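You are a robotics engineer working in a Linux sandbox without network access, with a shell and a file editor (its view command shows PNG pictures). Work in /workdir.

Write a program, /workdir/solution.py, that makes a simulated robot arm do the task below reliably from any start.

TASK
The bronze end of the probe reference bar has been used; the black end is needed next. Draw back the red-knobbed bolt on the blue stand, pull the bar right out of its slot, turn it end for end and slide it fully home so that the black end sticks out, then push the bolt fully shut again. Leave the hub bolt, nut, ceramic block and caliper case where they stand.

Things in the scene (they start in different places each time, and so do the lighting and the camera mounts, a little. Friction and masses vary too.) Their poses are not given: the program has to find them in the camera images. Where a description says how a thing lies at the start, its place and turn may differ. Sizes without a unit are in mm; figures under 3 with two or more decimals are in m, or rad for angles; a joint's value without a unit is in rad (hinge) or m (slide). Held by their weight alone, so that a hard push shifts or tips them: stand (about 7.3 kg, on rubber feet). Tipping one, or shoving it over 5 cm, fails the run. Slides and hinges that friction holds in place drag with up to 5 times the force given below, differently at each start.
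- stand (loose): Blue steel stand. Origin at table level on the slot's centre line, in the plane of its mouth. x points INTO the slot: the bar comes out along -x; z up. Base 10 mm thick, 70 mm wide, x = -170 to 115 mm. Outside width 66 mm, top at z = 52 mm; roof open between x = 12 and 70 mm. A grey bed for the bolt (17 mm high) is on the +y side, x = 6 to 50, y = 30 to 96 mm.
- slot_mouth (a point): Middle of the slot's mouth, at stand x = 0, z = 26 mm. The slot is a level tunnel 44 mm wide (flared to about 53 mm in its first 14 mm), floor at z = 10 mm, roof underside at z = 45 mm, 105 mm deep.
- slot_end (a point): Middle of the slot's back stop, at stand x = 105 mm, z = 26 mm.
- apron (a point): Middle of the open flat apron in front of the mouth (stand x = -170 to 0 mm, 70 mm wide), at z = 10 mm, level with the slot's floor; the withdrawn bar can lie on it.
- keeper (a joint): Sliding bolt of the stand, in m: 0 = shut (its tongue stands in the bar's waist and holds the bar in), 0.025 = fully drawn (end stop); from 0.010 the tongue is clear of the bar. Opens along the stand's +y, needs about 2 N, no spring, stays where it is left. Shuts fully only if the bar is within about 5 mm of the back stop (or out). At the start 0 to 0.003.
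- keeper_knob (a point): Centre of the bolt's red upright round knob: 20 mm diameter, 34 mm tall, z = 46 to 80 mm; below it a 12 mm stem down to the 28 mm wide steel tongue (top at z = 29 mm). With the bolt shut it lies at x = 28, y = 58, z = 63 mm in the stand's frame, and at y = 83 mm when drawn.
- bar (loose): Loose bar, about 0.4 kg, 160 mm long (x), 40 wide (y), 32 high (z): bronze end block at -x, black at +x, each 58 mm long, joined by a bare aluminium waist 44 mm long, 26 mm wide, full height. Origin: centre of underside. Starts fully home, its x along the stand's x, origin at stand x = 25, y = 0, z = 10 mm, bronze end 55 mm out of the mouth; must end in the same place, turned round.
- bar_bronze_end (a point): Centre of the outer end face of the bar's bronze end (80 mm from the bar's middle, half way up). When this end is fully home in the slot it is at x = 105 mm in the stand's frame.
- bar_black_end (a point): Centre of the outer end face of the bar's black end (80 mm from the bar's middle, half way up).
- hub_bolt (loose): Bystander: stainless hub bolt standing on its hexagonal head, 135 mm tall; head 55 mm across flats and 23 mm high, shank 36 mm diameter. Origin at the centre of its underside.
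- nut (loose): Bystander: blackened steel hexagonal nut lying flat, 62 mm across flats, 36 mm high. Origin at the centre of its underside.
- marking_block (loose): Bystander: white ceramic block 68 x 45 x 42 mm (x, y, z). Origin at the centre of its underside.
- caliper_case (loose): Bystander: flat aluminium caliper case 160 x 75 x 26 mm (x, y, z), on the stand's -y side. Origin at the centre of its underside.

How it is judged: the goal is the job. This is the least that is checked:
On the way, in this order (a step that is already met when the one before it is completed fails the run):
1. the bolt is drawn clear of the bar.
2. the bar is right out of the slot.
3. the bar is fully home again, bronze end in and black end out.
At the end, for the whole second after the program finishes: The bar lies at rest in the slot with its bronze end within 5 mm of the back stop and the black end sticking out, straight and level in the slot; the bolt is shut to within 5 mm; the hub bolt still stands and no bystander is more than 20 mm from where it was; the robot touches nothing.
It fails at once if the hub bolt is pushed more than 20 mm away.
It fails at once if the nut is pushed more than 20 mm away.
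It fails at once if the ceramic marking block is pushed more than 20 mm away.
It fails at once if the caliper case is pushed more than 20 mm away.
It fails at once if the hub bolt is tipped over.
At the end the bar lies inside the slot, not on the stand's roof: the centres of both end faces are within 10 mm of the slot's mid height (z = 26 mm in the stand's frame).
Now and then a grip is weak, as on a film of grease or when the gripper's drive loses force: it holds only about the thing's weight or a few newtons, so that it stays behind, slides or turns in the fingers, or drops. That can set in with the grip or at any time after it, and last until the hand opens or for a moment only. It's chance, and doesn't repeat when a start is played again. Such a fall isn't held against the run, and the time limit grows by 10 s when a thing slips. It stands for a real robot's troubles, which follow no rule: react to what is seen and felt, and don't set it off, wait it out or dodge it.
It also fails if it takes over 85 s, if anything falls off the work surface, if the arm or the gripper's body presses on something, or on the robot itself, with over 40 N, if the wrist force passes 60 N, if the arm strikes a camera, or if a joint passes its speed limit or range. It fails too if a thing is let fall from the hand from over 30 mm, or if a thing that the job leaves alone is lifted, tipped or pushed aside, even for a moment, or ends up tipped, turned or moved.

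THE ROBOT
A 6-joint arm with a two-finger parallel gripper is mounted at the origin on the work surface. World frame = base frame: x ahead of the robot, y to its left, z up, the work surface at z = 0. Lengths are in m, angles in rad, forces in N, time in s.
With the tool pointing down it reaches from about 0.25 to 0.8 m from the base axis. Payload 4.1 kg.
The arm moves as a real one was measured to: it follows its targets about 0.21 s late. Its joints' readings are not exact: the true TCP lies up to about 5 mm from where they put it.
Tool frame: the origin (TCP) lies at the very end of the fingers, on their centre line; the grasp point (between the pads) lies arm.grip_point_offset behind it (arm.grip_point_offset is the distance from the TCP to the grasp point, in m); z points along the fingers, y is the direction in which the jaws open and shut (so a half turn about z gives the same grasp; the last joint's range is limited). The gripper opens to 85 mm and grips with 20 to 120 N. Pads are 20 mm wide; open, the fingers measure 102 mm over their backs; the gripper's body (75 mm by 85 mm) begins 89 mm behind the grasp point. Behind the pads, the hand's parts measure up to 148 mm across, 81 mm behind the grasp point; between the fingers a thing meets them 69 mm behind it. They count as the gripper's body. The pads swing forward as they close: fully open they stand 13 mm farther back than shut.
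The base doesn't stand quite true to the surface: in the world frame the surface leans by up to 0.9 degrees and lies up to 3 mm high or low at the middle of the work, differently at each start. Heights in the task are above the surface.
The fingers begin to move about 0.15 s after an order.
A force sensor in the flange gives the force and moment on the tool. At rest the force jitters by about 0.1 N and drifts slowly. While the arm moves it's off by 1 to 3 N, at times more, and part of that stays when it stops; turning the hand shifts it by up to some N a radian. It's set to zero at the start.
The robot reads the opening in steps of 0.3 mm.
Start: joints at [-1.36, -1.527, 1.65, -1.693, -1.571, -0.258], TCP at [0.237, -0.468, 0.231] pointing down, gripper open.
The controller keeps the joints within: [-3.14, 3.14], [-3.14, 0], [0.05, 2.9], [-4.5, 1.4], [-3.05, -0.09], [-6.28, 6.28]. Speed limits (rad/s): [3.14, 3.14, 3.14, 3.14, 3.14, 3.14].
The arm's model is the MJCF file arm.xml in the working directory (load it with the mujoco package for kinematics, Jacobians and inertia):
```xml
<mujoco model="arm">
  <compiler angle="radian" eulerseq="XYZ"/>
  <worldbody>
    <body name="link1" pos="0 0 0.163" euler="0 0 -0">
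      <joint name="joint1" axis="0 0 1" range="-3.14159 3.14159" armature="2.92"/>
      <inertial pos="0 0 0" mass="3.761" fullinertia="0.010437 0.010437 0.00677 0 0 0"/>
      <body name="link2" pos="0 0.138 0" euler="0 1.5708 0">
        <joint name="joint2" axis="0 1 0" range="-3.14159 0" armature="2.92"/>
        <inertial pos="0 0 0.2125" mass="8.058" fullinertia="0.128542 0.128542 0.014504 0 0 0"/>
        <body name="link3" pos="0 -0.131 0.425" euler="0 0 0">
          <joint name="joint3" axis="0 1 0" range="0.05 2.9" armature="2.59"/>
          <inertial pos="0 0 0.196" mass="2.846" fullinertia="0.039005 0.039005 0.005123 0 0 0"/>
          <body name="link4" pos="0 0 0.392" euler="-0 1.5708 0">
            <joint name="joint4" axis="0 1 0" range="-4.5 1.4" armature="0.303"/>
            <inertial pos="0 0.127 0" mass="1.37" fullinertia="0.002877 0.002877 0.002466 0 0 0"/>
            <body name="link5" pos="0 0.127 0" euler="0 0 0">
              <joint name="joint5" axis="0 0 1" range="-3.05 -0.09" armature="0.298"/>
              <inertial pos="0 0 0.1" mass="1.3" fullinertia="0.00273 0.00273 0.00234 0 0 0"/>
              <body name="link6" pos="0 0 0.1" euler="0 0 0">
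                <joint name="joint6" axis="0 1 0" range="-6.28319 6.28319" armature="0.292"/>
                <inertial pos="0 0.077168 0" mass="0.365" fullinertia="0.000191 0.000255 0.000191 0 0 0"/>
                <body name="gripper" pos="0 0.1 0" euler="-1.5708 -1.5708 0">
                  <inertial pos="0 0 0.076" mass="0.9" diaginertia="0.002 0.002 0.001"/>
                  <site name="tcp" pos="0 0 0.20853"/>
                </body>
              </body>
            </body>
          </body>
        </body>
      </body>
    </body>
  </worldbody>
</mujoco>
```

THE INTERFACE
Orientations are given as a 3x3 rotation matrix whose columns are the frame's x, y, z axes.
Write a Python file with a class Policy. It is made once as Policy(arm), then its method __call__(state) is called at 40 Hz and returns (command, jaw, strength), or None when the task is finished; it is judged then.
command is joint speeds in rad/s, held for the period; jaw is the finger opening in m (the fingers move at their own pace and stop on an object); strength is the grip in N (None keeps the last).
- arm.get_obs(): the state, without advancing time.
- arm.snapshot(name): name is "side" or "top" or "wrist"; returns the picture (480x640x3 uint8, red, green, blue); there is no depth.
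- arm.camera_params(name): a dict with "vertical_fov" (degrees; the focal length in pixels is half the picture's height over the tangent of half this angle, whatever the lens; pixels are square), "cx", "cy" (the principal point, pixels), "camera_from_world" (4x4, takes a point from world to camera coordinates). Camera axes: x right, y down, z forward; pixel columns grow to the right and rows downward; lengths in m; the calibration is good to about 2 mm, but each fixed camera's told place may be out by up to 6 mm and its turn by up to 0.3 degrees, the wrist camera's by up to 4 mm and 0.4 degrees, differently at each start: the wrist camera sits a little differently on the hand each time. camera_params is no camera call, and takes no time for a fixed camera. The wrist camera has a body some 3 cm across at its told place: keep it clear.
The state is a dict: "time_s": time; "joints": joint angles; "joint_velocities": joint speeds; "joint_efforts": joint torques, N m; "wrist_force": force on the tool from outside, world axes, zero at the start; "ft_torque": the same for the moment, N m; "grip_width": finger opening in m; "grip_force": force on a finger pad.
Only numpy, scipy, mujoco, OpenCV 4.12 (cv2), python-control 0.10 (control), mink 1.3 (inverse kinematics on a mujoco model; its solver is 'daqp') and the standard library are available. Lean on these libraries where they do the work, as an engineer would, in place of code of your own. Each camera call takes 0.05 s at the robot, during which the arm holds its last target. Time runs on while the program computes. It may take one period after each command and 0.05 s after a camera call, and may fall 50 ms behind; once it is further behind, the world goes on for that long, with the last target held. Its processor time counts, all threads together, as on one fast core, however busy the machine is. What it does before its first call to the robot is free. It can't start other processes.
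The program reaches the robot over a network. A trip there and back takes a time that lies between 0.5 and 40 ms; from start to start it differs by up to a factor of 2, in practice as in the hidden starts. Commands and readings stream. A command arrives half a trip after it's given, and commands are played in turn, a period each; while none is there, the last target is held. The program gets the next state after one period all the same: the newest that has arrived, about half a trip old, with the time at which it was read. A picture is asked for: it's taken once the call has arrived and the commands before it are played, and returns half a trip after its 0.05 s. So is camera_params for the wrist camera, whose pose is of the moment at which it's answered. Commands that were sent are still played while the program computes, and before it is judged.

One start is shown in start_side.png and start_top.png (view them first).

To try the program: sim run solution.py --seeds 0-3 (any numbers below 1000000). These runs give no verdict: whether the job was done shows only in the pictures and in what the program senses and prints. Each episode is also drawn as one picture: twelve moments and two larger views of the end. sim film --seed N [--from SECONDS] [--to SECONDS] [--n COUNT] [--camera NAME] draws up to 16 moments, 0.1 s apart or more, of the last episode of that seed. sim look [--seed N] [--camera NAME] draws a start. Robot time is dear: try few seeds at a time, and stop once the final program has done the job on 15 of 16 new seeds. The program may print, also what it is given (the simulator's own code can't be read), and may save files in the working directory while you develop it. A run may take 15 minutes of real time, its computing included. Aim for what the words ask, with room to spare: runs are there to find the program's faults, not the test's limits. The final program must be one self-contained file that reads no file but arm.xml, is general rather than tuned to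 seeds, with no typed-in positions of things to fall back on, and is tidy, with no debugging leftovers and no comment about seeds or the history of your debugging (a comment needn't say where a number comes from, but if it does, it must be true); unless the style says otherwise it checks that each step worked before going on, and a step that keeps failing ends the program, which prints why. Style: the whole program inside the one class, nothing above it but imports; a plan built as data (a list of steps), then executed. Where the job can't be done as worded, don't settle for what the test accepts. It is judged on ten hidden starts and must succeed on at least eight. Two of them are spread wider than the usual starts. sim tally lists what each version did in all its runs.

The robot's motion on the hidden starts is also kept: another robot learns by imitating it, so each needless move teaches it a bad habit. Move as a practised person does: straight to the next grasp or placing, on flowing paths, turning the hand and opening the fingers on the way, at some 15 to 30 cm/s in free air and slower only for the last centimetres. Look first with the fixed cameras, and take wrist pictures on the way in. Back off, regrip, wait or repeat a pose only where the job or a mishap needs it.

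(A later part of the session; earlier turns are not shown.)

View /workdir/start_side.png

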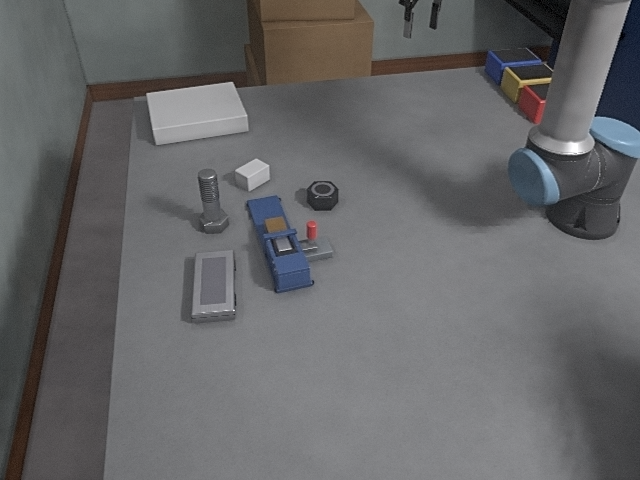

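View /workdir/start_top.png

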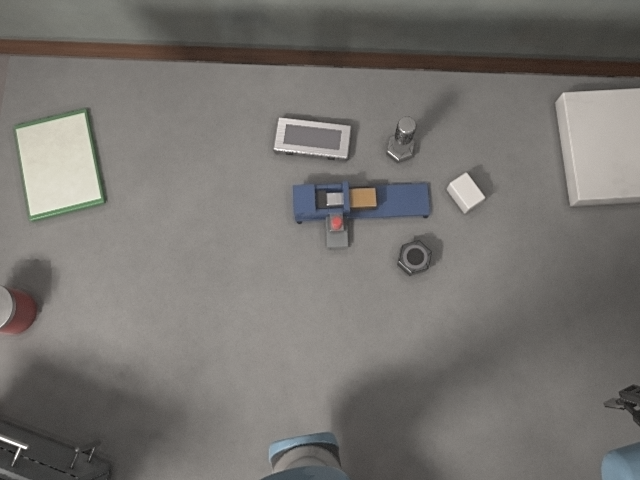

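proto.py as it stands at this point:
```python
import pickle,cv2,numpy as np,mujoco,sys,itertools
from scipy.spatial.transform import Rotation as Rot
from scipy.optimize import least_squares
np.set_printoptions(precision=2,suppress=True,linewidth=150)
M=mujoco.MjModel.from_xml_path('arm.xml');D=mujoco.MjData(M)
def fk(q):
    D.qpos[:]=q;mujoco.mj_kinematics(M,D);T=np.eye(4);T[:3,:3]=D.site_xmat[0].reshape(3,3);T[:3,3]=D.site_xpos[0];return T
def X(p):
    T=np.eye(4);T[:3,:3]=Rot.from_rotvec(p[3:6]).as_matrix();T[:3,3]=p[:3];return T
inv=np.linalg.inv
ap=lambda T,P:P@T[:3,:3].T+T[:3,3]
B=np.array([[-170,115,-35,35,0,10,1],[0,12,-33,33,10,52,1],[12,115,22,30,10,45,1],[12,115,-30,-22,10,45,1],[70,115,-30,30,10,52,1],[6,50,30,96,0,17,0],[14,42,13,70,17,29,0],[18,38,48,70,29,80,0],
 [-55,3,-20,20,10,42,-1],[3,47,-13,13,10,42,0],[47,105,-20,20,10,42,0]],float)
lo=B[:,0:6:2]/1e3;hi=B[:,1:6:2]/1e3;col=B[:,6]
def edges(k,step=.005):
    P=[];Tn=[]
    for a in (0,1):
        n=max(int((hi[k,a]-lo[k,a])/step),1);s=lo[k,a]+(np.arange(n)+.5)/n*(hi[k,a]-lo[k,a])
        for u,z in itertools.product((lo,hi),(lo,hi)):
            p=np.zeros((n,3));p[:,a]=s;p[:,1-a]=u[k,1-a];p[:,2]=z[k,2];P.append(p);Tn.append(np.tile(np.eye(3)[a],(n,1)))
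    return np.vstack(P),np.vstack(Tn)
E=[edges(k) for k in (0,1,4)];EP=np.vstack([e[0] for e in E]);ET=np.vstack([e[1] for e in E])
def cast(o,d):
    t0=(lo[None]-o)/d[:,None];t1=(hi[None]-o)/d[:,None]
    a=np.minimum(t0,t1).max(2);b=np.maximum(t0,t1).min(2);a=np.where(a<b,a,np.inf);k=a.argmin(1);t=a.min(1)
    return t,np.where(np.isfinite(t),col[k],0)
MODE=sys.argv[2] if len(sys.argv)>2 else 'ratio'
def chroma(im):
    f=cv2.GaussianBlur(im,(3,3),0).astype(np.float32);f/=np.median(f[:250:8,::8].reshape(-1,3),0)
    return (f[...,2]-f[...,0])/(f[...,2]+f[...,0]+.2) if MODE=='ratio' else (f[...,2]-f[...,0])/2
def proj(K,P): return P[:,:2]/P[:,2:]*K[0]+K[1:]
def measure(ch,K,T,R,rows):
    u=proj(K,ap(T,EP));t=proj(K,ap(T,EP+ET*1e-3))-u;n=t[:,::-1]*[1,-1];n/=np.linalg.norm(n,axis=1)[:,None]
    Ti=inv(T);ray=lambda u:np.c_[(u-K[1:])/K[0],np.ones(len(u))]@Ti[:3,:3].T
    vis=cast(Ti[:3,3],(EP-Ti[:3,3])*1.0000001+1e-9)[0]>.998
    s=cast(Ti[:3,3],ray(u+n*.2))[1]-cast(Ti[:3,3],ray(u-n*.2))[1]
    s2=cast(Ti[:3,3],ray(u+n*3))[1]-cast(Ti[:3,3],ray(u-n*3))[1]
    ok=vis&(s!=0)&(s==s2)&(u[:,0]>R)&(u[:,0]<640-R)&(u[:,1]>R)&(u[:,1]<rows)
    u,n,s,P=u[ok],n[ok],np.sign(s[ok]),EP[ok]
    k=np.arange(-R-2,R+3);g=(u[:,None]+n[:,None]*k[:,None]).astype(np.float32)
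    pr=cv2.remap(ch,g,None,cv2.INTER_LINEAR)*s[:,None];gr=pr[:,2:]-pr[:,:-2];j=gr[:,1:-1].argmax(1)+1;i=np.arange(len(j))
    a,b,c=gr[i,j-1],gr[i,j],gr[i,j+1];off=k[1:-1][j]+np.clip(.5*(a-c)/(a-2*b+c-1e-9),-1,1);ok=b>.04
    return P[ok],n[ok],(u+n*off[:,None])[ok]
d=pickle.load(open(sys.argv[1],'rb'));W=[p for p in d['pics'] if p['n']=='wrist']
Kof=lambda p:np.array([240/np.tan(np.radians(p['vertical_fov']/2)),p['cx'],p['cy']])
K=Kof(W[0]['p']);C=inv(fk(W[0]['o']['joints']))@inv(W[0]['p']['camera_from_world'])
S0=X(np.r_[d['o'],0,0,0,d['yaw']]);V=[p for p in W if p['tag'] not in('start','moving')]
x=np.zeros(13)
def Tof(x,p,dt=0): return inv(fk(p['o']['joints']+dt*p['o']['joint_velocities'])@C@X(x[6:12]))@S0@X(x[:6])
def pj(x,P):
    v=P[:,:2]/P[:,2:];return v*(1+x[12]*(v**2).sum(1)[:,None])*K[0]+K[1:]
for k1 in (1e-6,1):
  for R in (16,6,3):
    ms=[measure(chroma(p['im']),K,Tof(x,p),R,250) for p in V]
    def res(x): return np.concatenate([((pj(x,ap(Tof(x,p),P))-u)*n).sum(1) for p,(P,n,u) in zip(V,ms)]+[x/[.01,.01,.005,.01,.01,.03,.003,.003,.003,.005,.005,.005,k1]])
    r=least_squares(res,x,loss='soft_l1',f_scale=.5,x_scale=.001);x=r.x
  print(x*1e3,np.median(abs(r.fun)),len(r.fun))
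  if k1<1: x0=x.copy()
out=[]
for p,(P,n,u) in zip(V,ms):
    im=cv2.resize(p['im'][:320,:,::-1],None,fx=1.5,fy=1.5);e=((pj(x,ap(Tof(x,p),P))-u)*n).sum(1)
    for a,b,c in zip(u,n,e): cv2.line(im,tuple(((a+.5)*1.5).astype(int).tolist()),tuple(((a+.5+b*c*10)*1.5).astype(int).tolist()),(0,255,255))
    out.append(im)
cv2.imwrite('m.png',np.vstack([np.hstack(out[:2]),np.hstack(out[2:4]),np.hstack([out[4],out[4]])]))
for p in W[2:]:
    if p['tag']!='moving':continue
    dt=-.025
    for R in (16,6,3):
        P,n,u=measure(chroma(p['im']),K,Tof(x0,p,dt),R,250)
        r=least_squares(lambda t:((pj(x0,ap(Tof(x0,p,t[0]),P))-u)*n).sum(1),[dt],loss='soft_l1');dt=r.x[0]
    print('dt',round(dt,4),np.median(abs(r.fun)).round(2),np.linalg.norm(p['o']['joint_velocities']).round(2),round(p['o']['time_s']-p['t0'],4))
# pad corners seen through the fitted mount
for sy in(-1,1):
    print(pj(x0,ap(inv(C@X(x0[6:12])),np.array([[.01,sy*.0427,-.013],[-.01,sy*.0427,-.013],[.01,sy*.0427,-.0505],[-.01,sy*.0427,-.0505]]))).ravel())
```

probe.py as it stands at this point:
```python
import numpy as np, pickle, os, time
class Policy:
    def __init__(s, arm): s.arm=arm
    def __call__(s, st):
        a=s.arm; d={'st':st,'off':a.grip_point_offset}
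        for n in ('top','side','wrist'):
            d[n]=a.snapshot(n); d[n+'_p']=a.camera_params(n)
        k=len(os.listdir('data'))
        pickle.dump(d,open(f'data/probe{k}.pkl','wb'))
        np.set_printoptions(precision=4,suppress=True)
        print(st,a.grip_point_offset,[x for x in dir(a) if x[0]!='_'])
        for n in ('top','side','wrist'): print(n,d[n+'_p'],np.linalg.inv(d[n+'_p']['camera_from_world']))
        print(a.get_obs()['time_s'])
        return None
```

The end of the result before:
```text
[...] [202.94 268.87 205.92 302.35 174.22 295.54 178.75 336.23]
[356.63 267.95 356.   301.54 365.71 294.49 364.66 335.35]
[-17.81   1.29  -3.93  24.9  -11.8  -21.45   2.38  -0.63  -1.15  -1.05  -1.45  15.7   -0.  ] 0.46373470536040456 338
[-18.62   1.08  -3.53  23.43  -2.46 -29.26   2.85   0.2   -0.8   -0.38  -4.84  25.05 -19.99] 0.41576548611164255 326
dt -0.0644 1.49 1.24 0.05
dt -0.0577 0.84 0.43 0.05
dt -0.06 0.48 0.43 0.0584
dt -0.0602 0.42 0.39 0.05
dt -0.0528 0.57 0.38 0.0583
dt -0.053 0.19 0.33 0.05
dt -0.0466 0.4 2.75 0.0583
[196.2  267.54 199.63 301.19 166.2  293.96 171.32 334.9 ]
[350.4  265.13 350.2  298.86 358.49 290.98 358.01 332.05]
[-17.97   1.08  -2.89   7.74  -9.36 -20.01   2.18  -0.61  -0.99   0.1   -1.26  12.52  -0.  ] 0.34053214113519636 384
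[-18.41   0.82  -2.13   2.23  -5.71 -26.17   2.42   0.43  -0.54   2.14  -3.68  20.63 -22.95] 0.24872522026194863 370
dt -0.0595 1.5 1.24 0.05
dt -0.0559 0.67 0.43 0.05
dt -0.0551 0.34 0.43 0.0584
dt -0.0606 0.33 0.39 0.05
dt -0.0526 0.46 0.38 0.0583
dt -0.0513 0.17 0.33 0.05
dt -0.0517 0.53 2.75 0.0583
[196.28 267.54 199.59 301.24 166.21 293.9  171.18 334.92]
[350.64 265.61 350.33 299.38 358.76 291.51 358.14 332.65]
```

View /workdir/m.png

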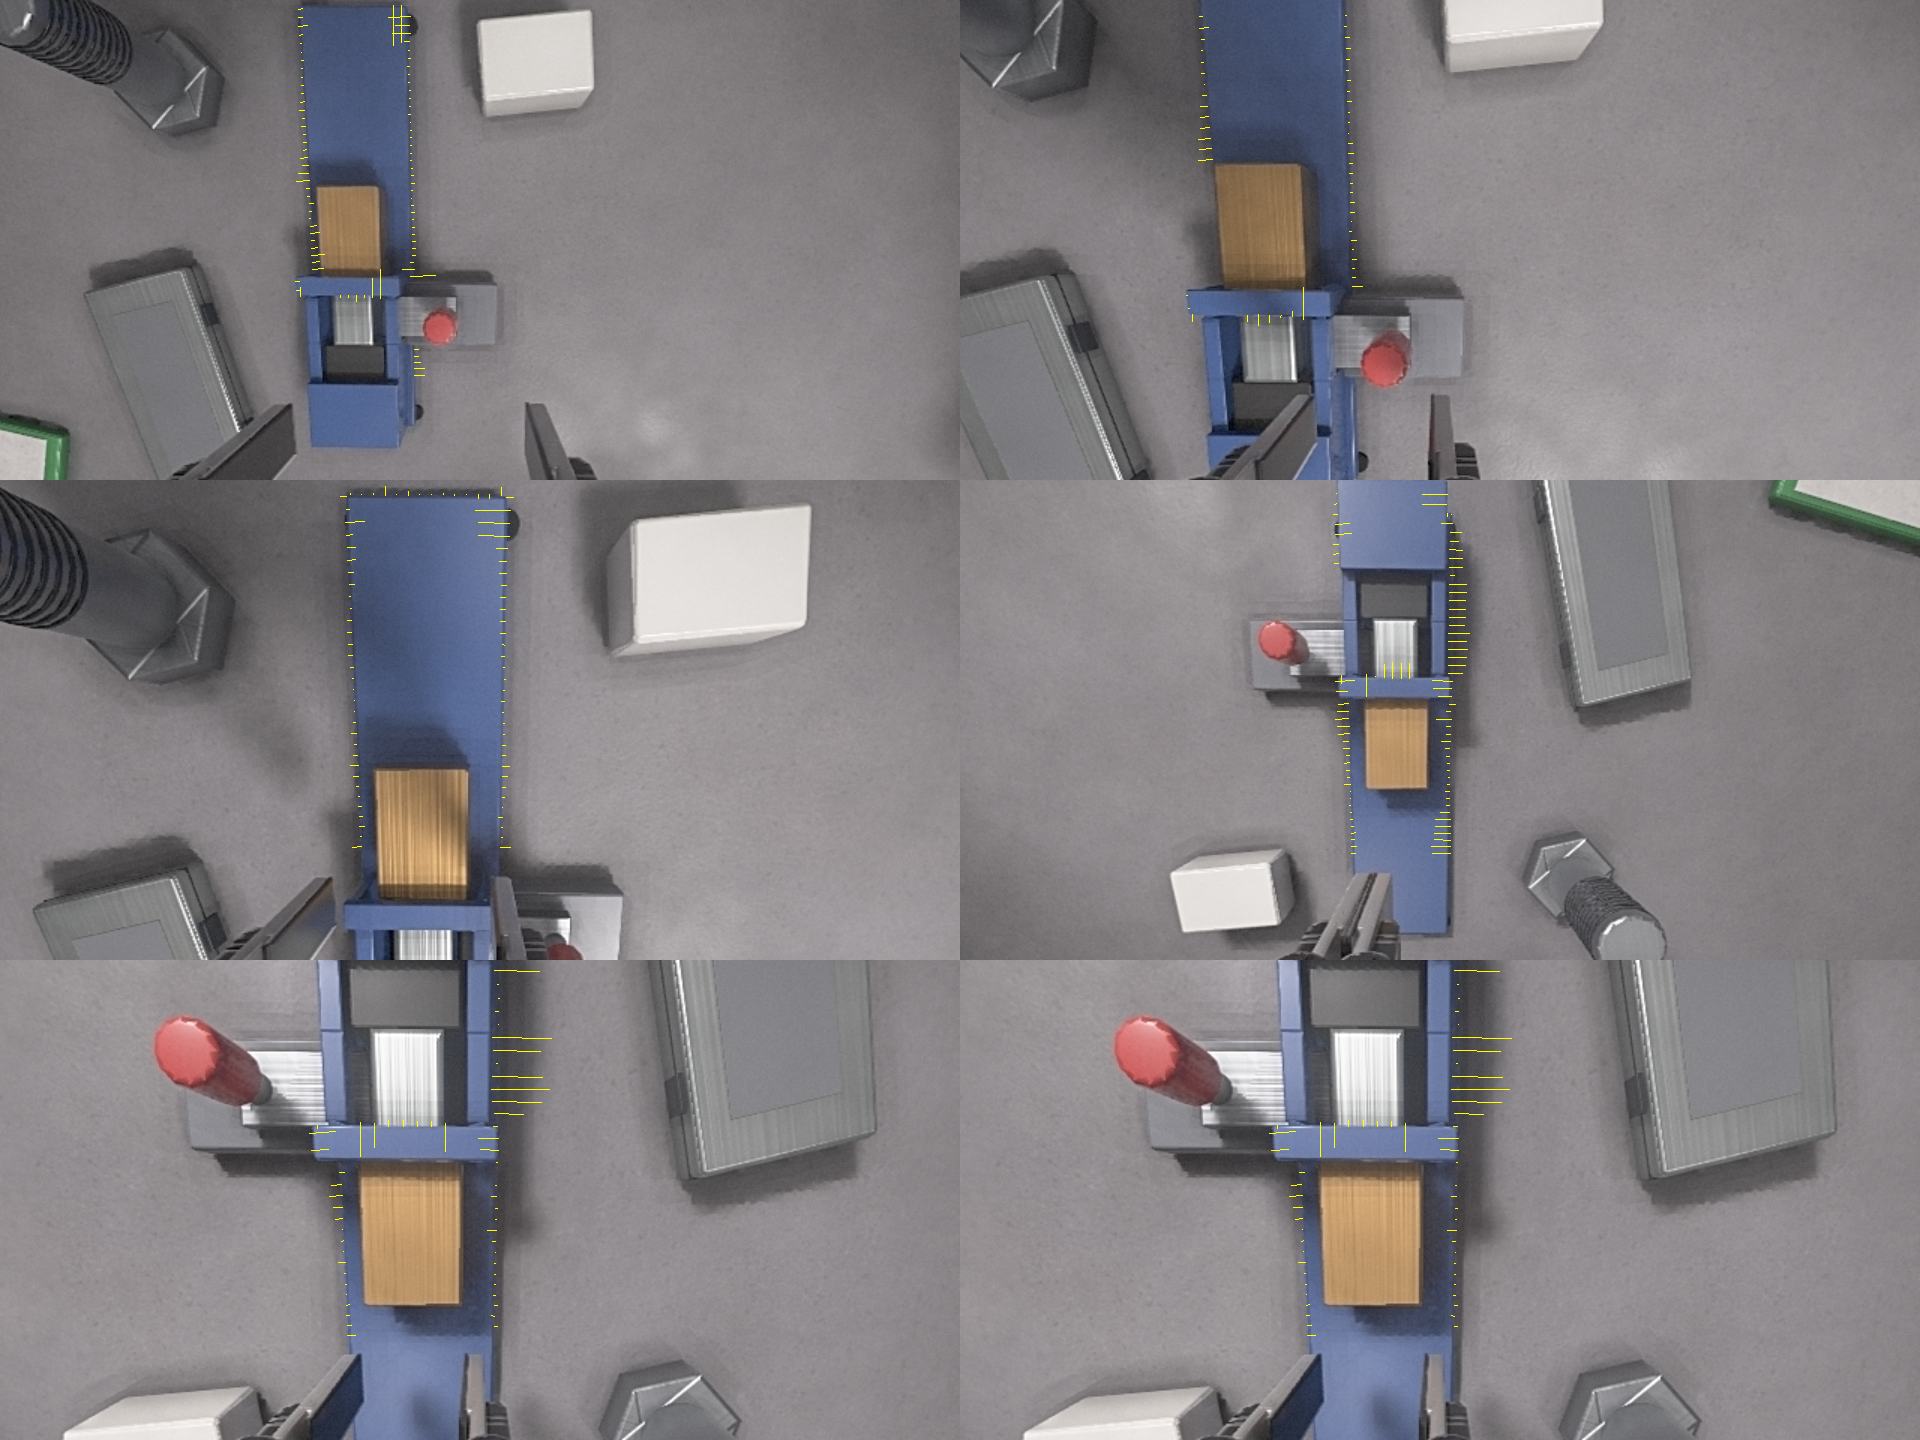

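```bash
cd /workdir; python - <<'E'
s=open('proto.py').read()
s=s[:s.index('x=np.zeros(13)')]+'''
V=[p for p in W[2:] if np.linalg.norm(p['o']['joint_velocities'])<.5]
x=np.zeros(14)
def Tof(x,p): return inv(fk(p['o']['joints']+(x[13]-.05)*p['o']['joint_velocities'])@C@X(x[6:12]))@S0@X(x[:6])
def pj(x,P):
    v=P[:,:2]/P[:,2:];return v*(1+x[12]*(v**2).sum(1)[:,None])*K[0]+K[1:]
proj=lambda K,P:pj(x,P)
CH=[chroma(p['im']) for p in V]
for k1 in (1e-6,1):
  for R in (16,10,6,3,3,3):
    ms=[measure(c,K,Tof(x,p),R,250) for c,p in zip(CH,V)]
    def res(x): return np.concatenate([((pj(x,ap(Tof(x,p),P))-u)*n).sum(1) for p,(P,n,u) in zip(V,ms)]+[x/[.01,.01,.005,.01,.01,.03,.003,.003,.003,.005,.005,.005,k1,.01]])
    r=least_squares(res,x,loss='cauchy',f_scale=.5,x_scale=.001);x=r.x
  print(x*1e3,np.median(abs(r.fun)),len(r.fun))
out=[]
for p,(P,n,u) in zip(V,ms):
    if p['tag'] not in('knob','rev','high','bar'):continue
    k=3;im=cv2.resize(p['im'][:300,100:400,::-1],None,fx=k,fy=k,interpolation=cv2.INTER_CUBIC)
    T=Tof(x,p);o=inv(T)[:3,3];Q=np.vstack([edges(i,.002)[0] for i in range(len(B))]);Q=Q[cast(o,Q-o+1e-9)[0]>.998]
    for a in pj(x,ap(T,Q)): cv2.circle(im,tuple(((a+.5-[100,0])*k).astype(int).tolist()),1,(0,255,255),-1)
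    out.append(im)
cv2.imwrite('m.png',np.vstack([np.hstack(out[:2]),np.hstack(out[2:4])]))
'''
open('proto2.py','w').write(s)
E
for f in 3 2; do for m in lin ratio; do python proto2.py data/p2_$f.pkl $m; done; done
```

View /workdir/m.png

```text
[ -1.33   3.44  -4.17 102.22  -8.54 -19.04  -0.7    9.38  -0.41  -0.66  -4.36   6.69  -0.    -3.85] 0.27942173442833634 679
[  6.35   2.08  -1.11   1.85  -2.77 -32.73  -0.56  18.96  -0.36  -0.07  -9.21  21.51 -35.94  -2.51] 0.20977289286542516 505
[-12.85   3.55  -7.24  14.45  -5.83 -15.74  -0.93  -2.68  -0.49  -1.85  -2.66   3.28  -0.    -4.02] 0.3546214538909005 831
[ -11.71    3.48   -0.18    0.07  -35.86   -8.64   -1.01   -0.47   -0.18    4.89   -3.07    1.27 -135.4    -1.49] 0.2796308279336705 217
[ -1.78   1.65   0.69 127.62 -18.68 -11.7    1.13  14.46   0.32  -1.77   3.2    6.4    0.    -4.54] 0.2084814368480439 605
[-18.39   0.7   -3.35  -0.48  -0.75 -25.18   1.95   0.05  -0.47   1.33  -0.87  16.29 -82.82  -1.66] 0.14787598787343986 197
[-18.04   1.16  -4.39  25.35  -6.24 -18.86   1.62  -1.09  -0.61  -1.17   1.55  10.74  -0.    -3.27] 0.2941269378496282 737
[  -0.18    1.34    1.09   -0.23    0.17   -7.08    2.5    -0.09    0.33    0.08   -1.13    0.04 -327.2    -2.46] 0.13441915390160725 89
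```

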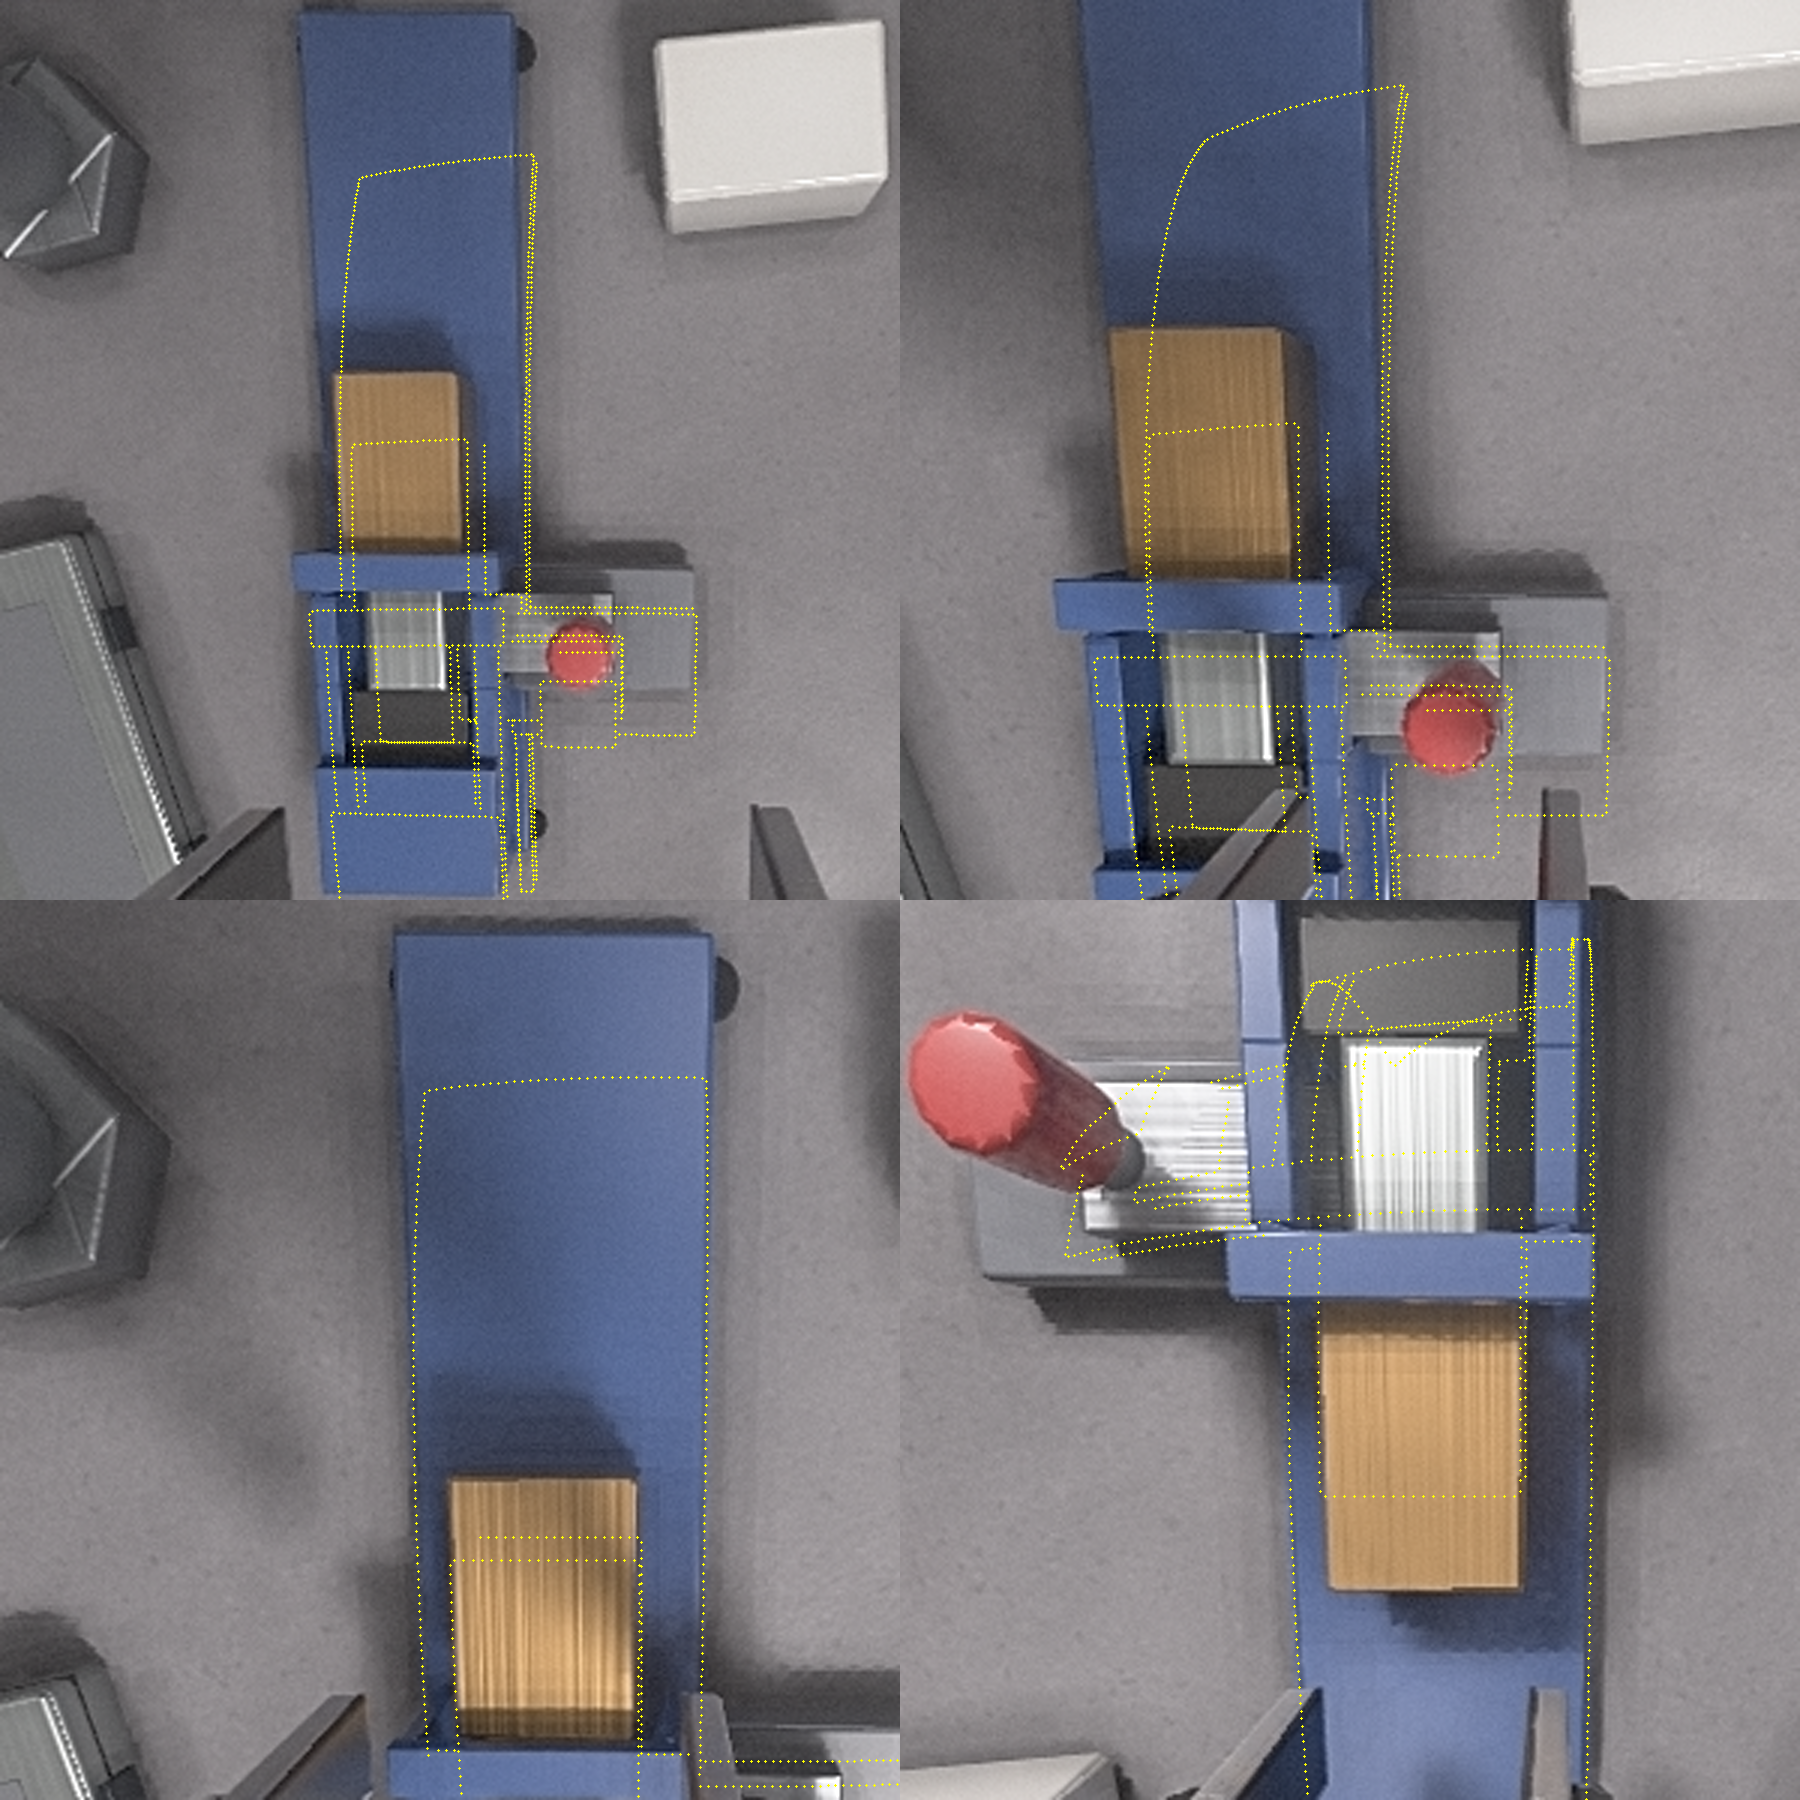

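```bash
cd /workdir; python - <<'E'
s=open('proto2.py').read()
s=s.replace("proj=lambda K,P:pj(x,P)\n","x[0]=-.015\n").replace("    u,n,s,P=u[ok],n[ok],np.sign(s[ok]),EP[ok]","    u=pj(x,ap(T,EP));u,n,s,P=u[ok],n[ok],np.sign(s[ok]),EP[ok]").replace("(u[:,1]>R)","(u[:,1]>3)").replace("loss='cauchy'","loss='soft_l1'").replace("(16,10,6,3,3,3)","(8,6,3,3,3)")
open('proto2.py','w').write(s)
E
for f in 3 2; do for m in lin ratio; do python proto2.py data/p2_$f.pkl $m; done; done
```

View /workdir/m.png

```text
[-12.7    3.22  -6.38   9.73  -5.93 -21.9   -0.85  -1.99  -1.75  -1.28  -3.4    8.54  -0.    -3.92] 0.3772130646388453 775
[-13.03   3.17  -5.47   9.     1.42 -23.58  -0.89  -2.41  -1.82  -4.38  -3.84  11.3  -24.81  -3.8 ] 0.3207093891042512 760
[-12.79   3.54  -5.47  11.72  -7.3  -15.07  -0.85  -2.34  -1.81  -1.6   -3.17   2.77  -0.    -3.75] 0.36657611397535594 831
[-13.11   3.5   -4.64  10.97   0.99 -15.89  -1.05  -3.17  -1.87  -6.16  -2.96   4.42 -25.57  -3.82] 0.3217160073436531 815
[-17.85   1.17  -4.94  27.82  -7.03 -22.56   1.89  -1.13  -1.3   -2.68   1.07  14.44  -0.    -3.75] 0.4230427020847699 657
[-18.31   1.09  -3.45  23.23  -0.36 -23.67   1.52  -1.1   -1.03  -3.9    1.31  17.85 -29.42  -3.38] 0.30716347387952103 624
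[-18.05   1.18  -3.64  20.38  -6.55 -17.99   1.62  -0.92  -1.09  -0.59   1.57   9.98  -0.    -3.2 ] 0.3093271374345442 741
[-18.28   1.14  -2.82  16.02  -1.95 -18.91   1.52  -1.26  -1.    -2.93   1.38  12.03 -18.07  -3.05] 0.2784836768418725 705
```

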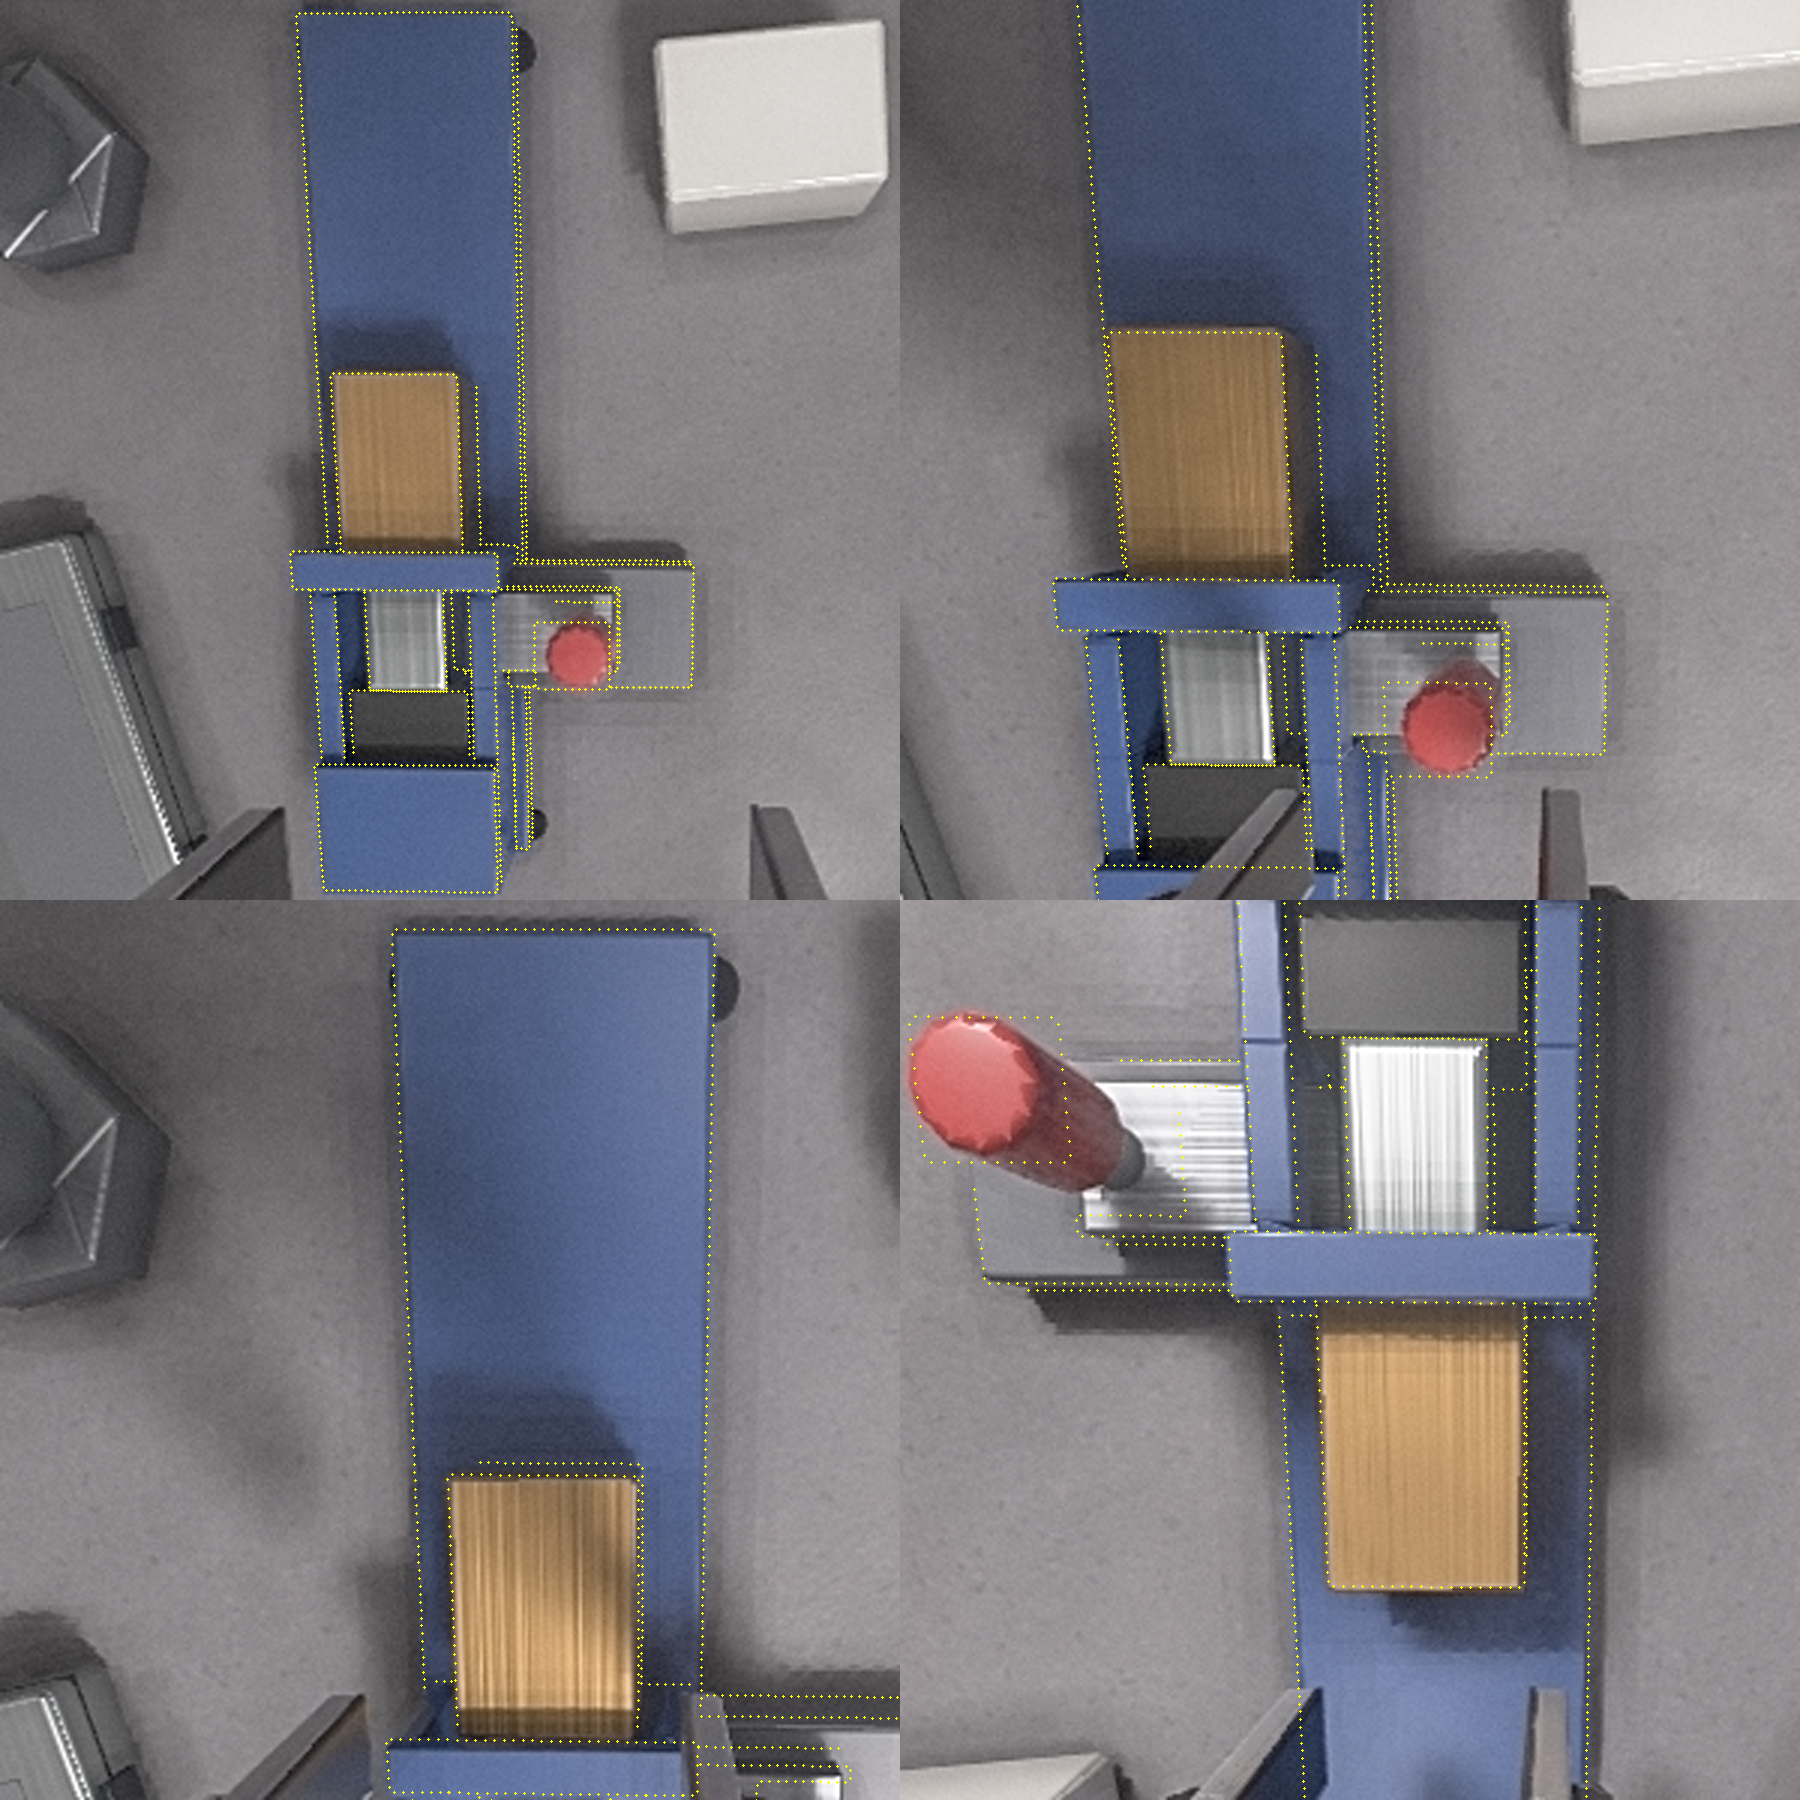

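```bash
cd /workdir; python - <<'E'
import cv2,numpy as np,pickle
from scipy.optimize import minimize_scalar
def line(im,a,b,K,R=6):
    g=cv2.GaussianBlur(im.astype(np.float32).mean(2),(0,0),1);a=np.array(a,float);b=np.array(b,float);t=(b-a)/np.linalg.norm(b-a);n=np.array([-t[1],t[0]])
    u=a+(b-a)*np.linspace(0,1,150)[:,None];k=np.arange(-R,R+.1,.25);pr=cv2.remap(g,(u[:,None]+n*k[:,None]).astype(np.float32),None,cv2.INTER_CUBIC)
    gr=abs(pr[:,4:]-pr[:,:-4]);o=k[2:-2][gr.argmax(1)];p=(u+n*o[:,None]-K[1:])/K[0]
    def c(k1):
        q=p*(1-k1*(p**2).sum(1)[:,None]);q=q-q.mean(0);e=q@np.linalg.svd(q)[2][1]*K[0];return abs(e).mean()
    r=minimize_scalar(c,bounds=(-.3,.3));print(round(r.x,4),round(r.fun,3),round(c(0),3))
Kof=lambda p:np.array([240/np.tan(np.radians(p['vertical_fov']/2)),p['cx'],p['cy']])
d=pickle.load(open('data/probe0.pkl','rb'))
line(d['wrist'],(428,5),(634,130),Kof(d['wrist_p']))
line(d['top'],(5,78),(634,65),Kof(d['top_p']))
line(cv2.imread('pics/look_3.png'),(5,103),(620,50),Kof(d['top_p']))
line(cv2.imread('pics/look_5.png'),(30,54),(630,103),Kof(d['top_p']))
line(cv2.imread('start_side.png'),(132,110),(104,475),Kof(d['side_p']))
I=[pickle.load(open(f'data/probe{k}.pkl','rb'))['wrist'] for k in (0,1)]+[[p for p in pickle.load(open('data/p2_3.pkl','rb'))['pics'] if p['n']=='wrist'][0]['im']]
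out=[]
for im in I:
    z=cv2.resize(im[255:385,130:400,::-1],None,fx=5,fy=5,interpolation=cv2.INTER_CUBIC)
    for x in range(130,400,10): cv2.putText(z,str(x),((x-130)*5,12),0,.4,(0,255,255));cv2.line(z,((x-130)*5+2,15),((x-130)*5+2,25),(0,255,255))
    for y in range(260,385,10): cv2.putText(z,str(y),(640,(y-255)*5+6),0,.4,(0,255,255))
    out.append(z)
cv2.imwrite('m.png',np.vstack(out))
E
```

View /workdir/m.png

```text
0.0043 0.255 0.258
-0.0012 0.089 0.092
-0.0176 0.664 0.727
-0.0021 0.117 0.119
-0.0098 0.156 0.161
```

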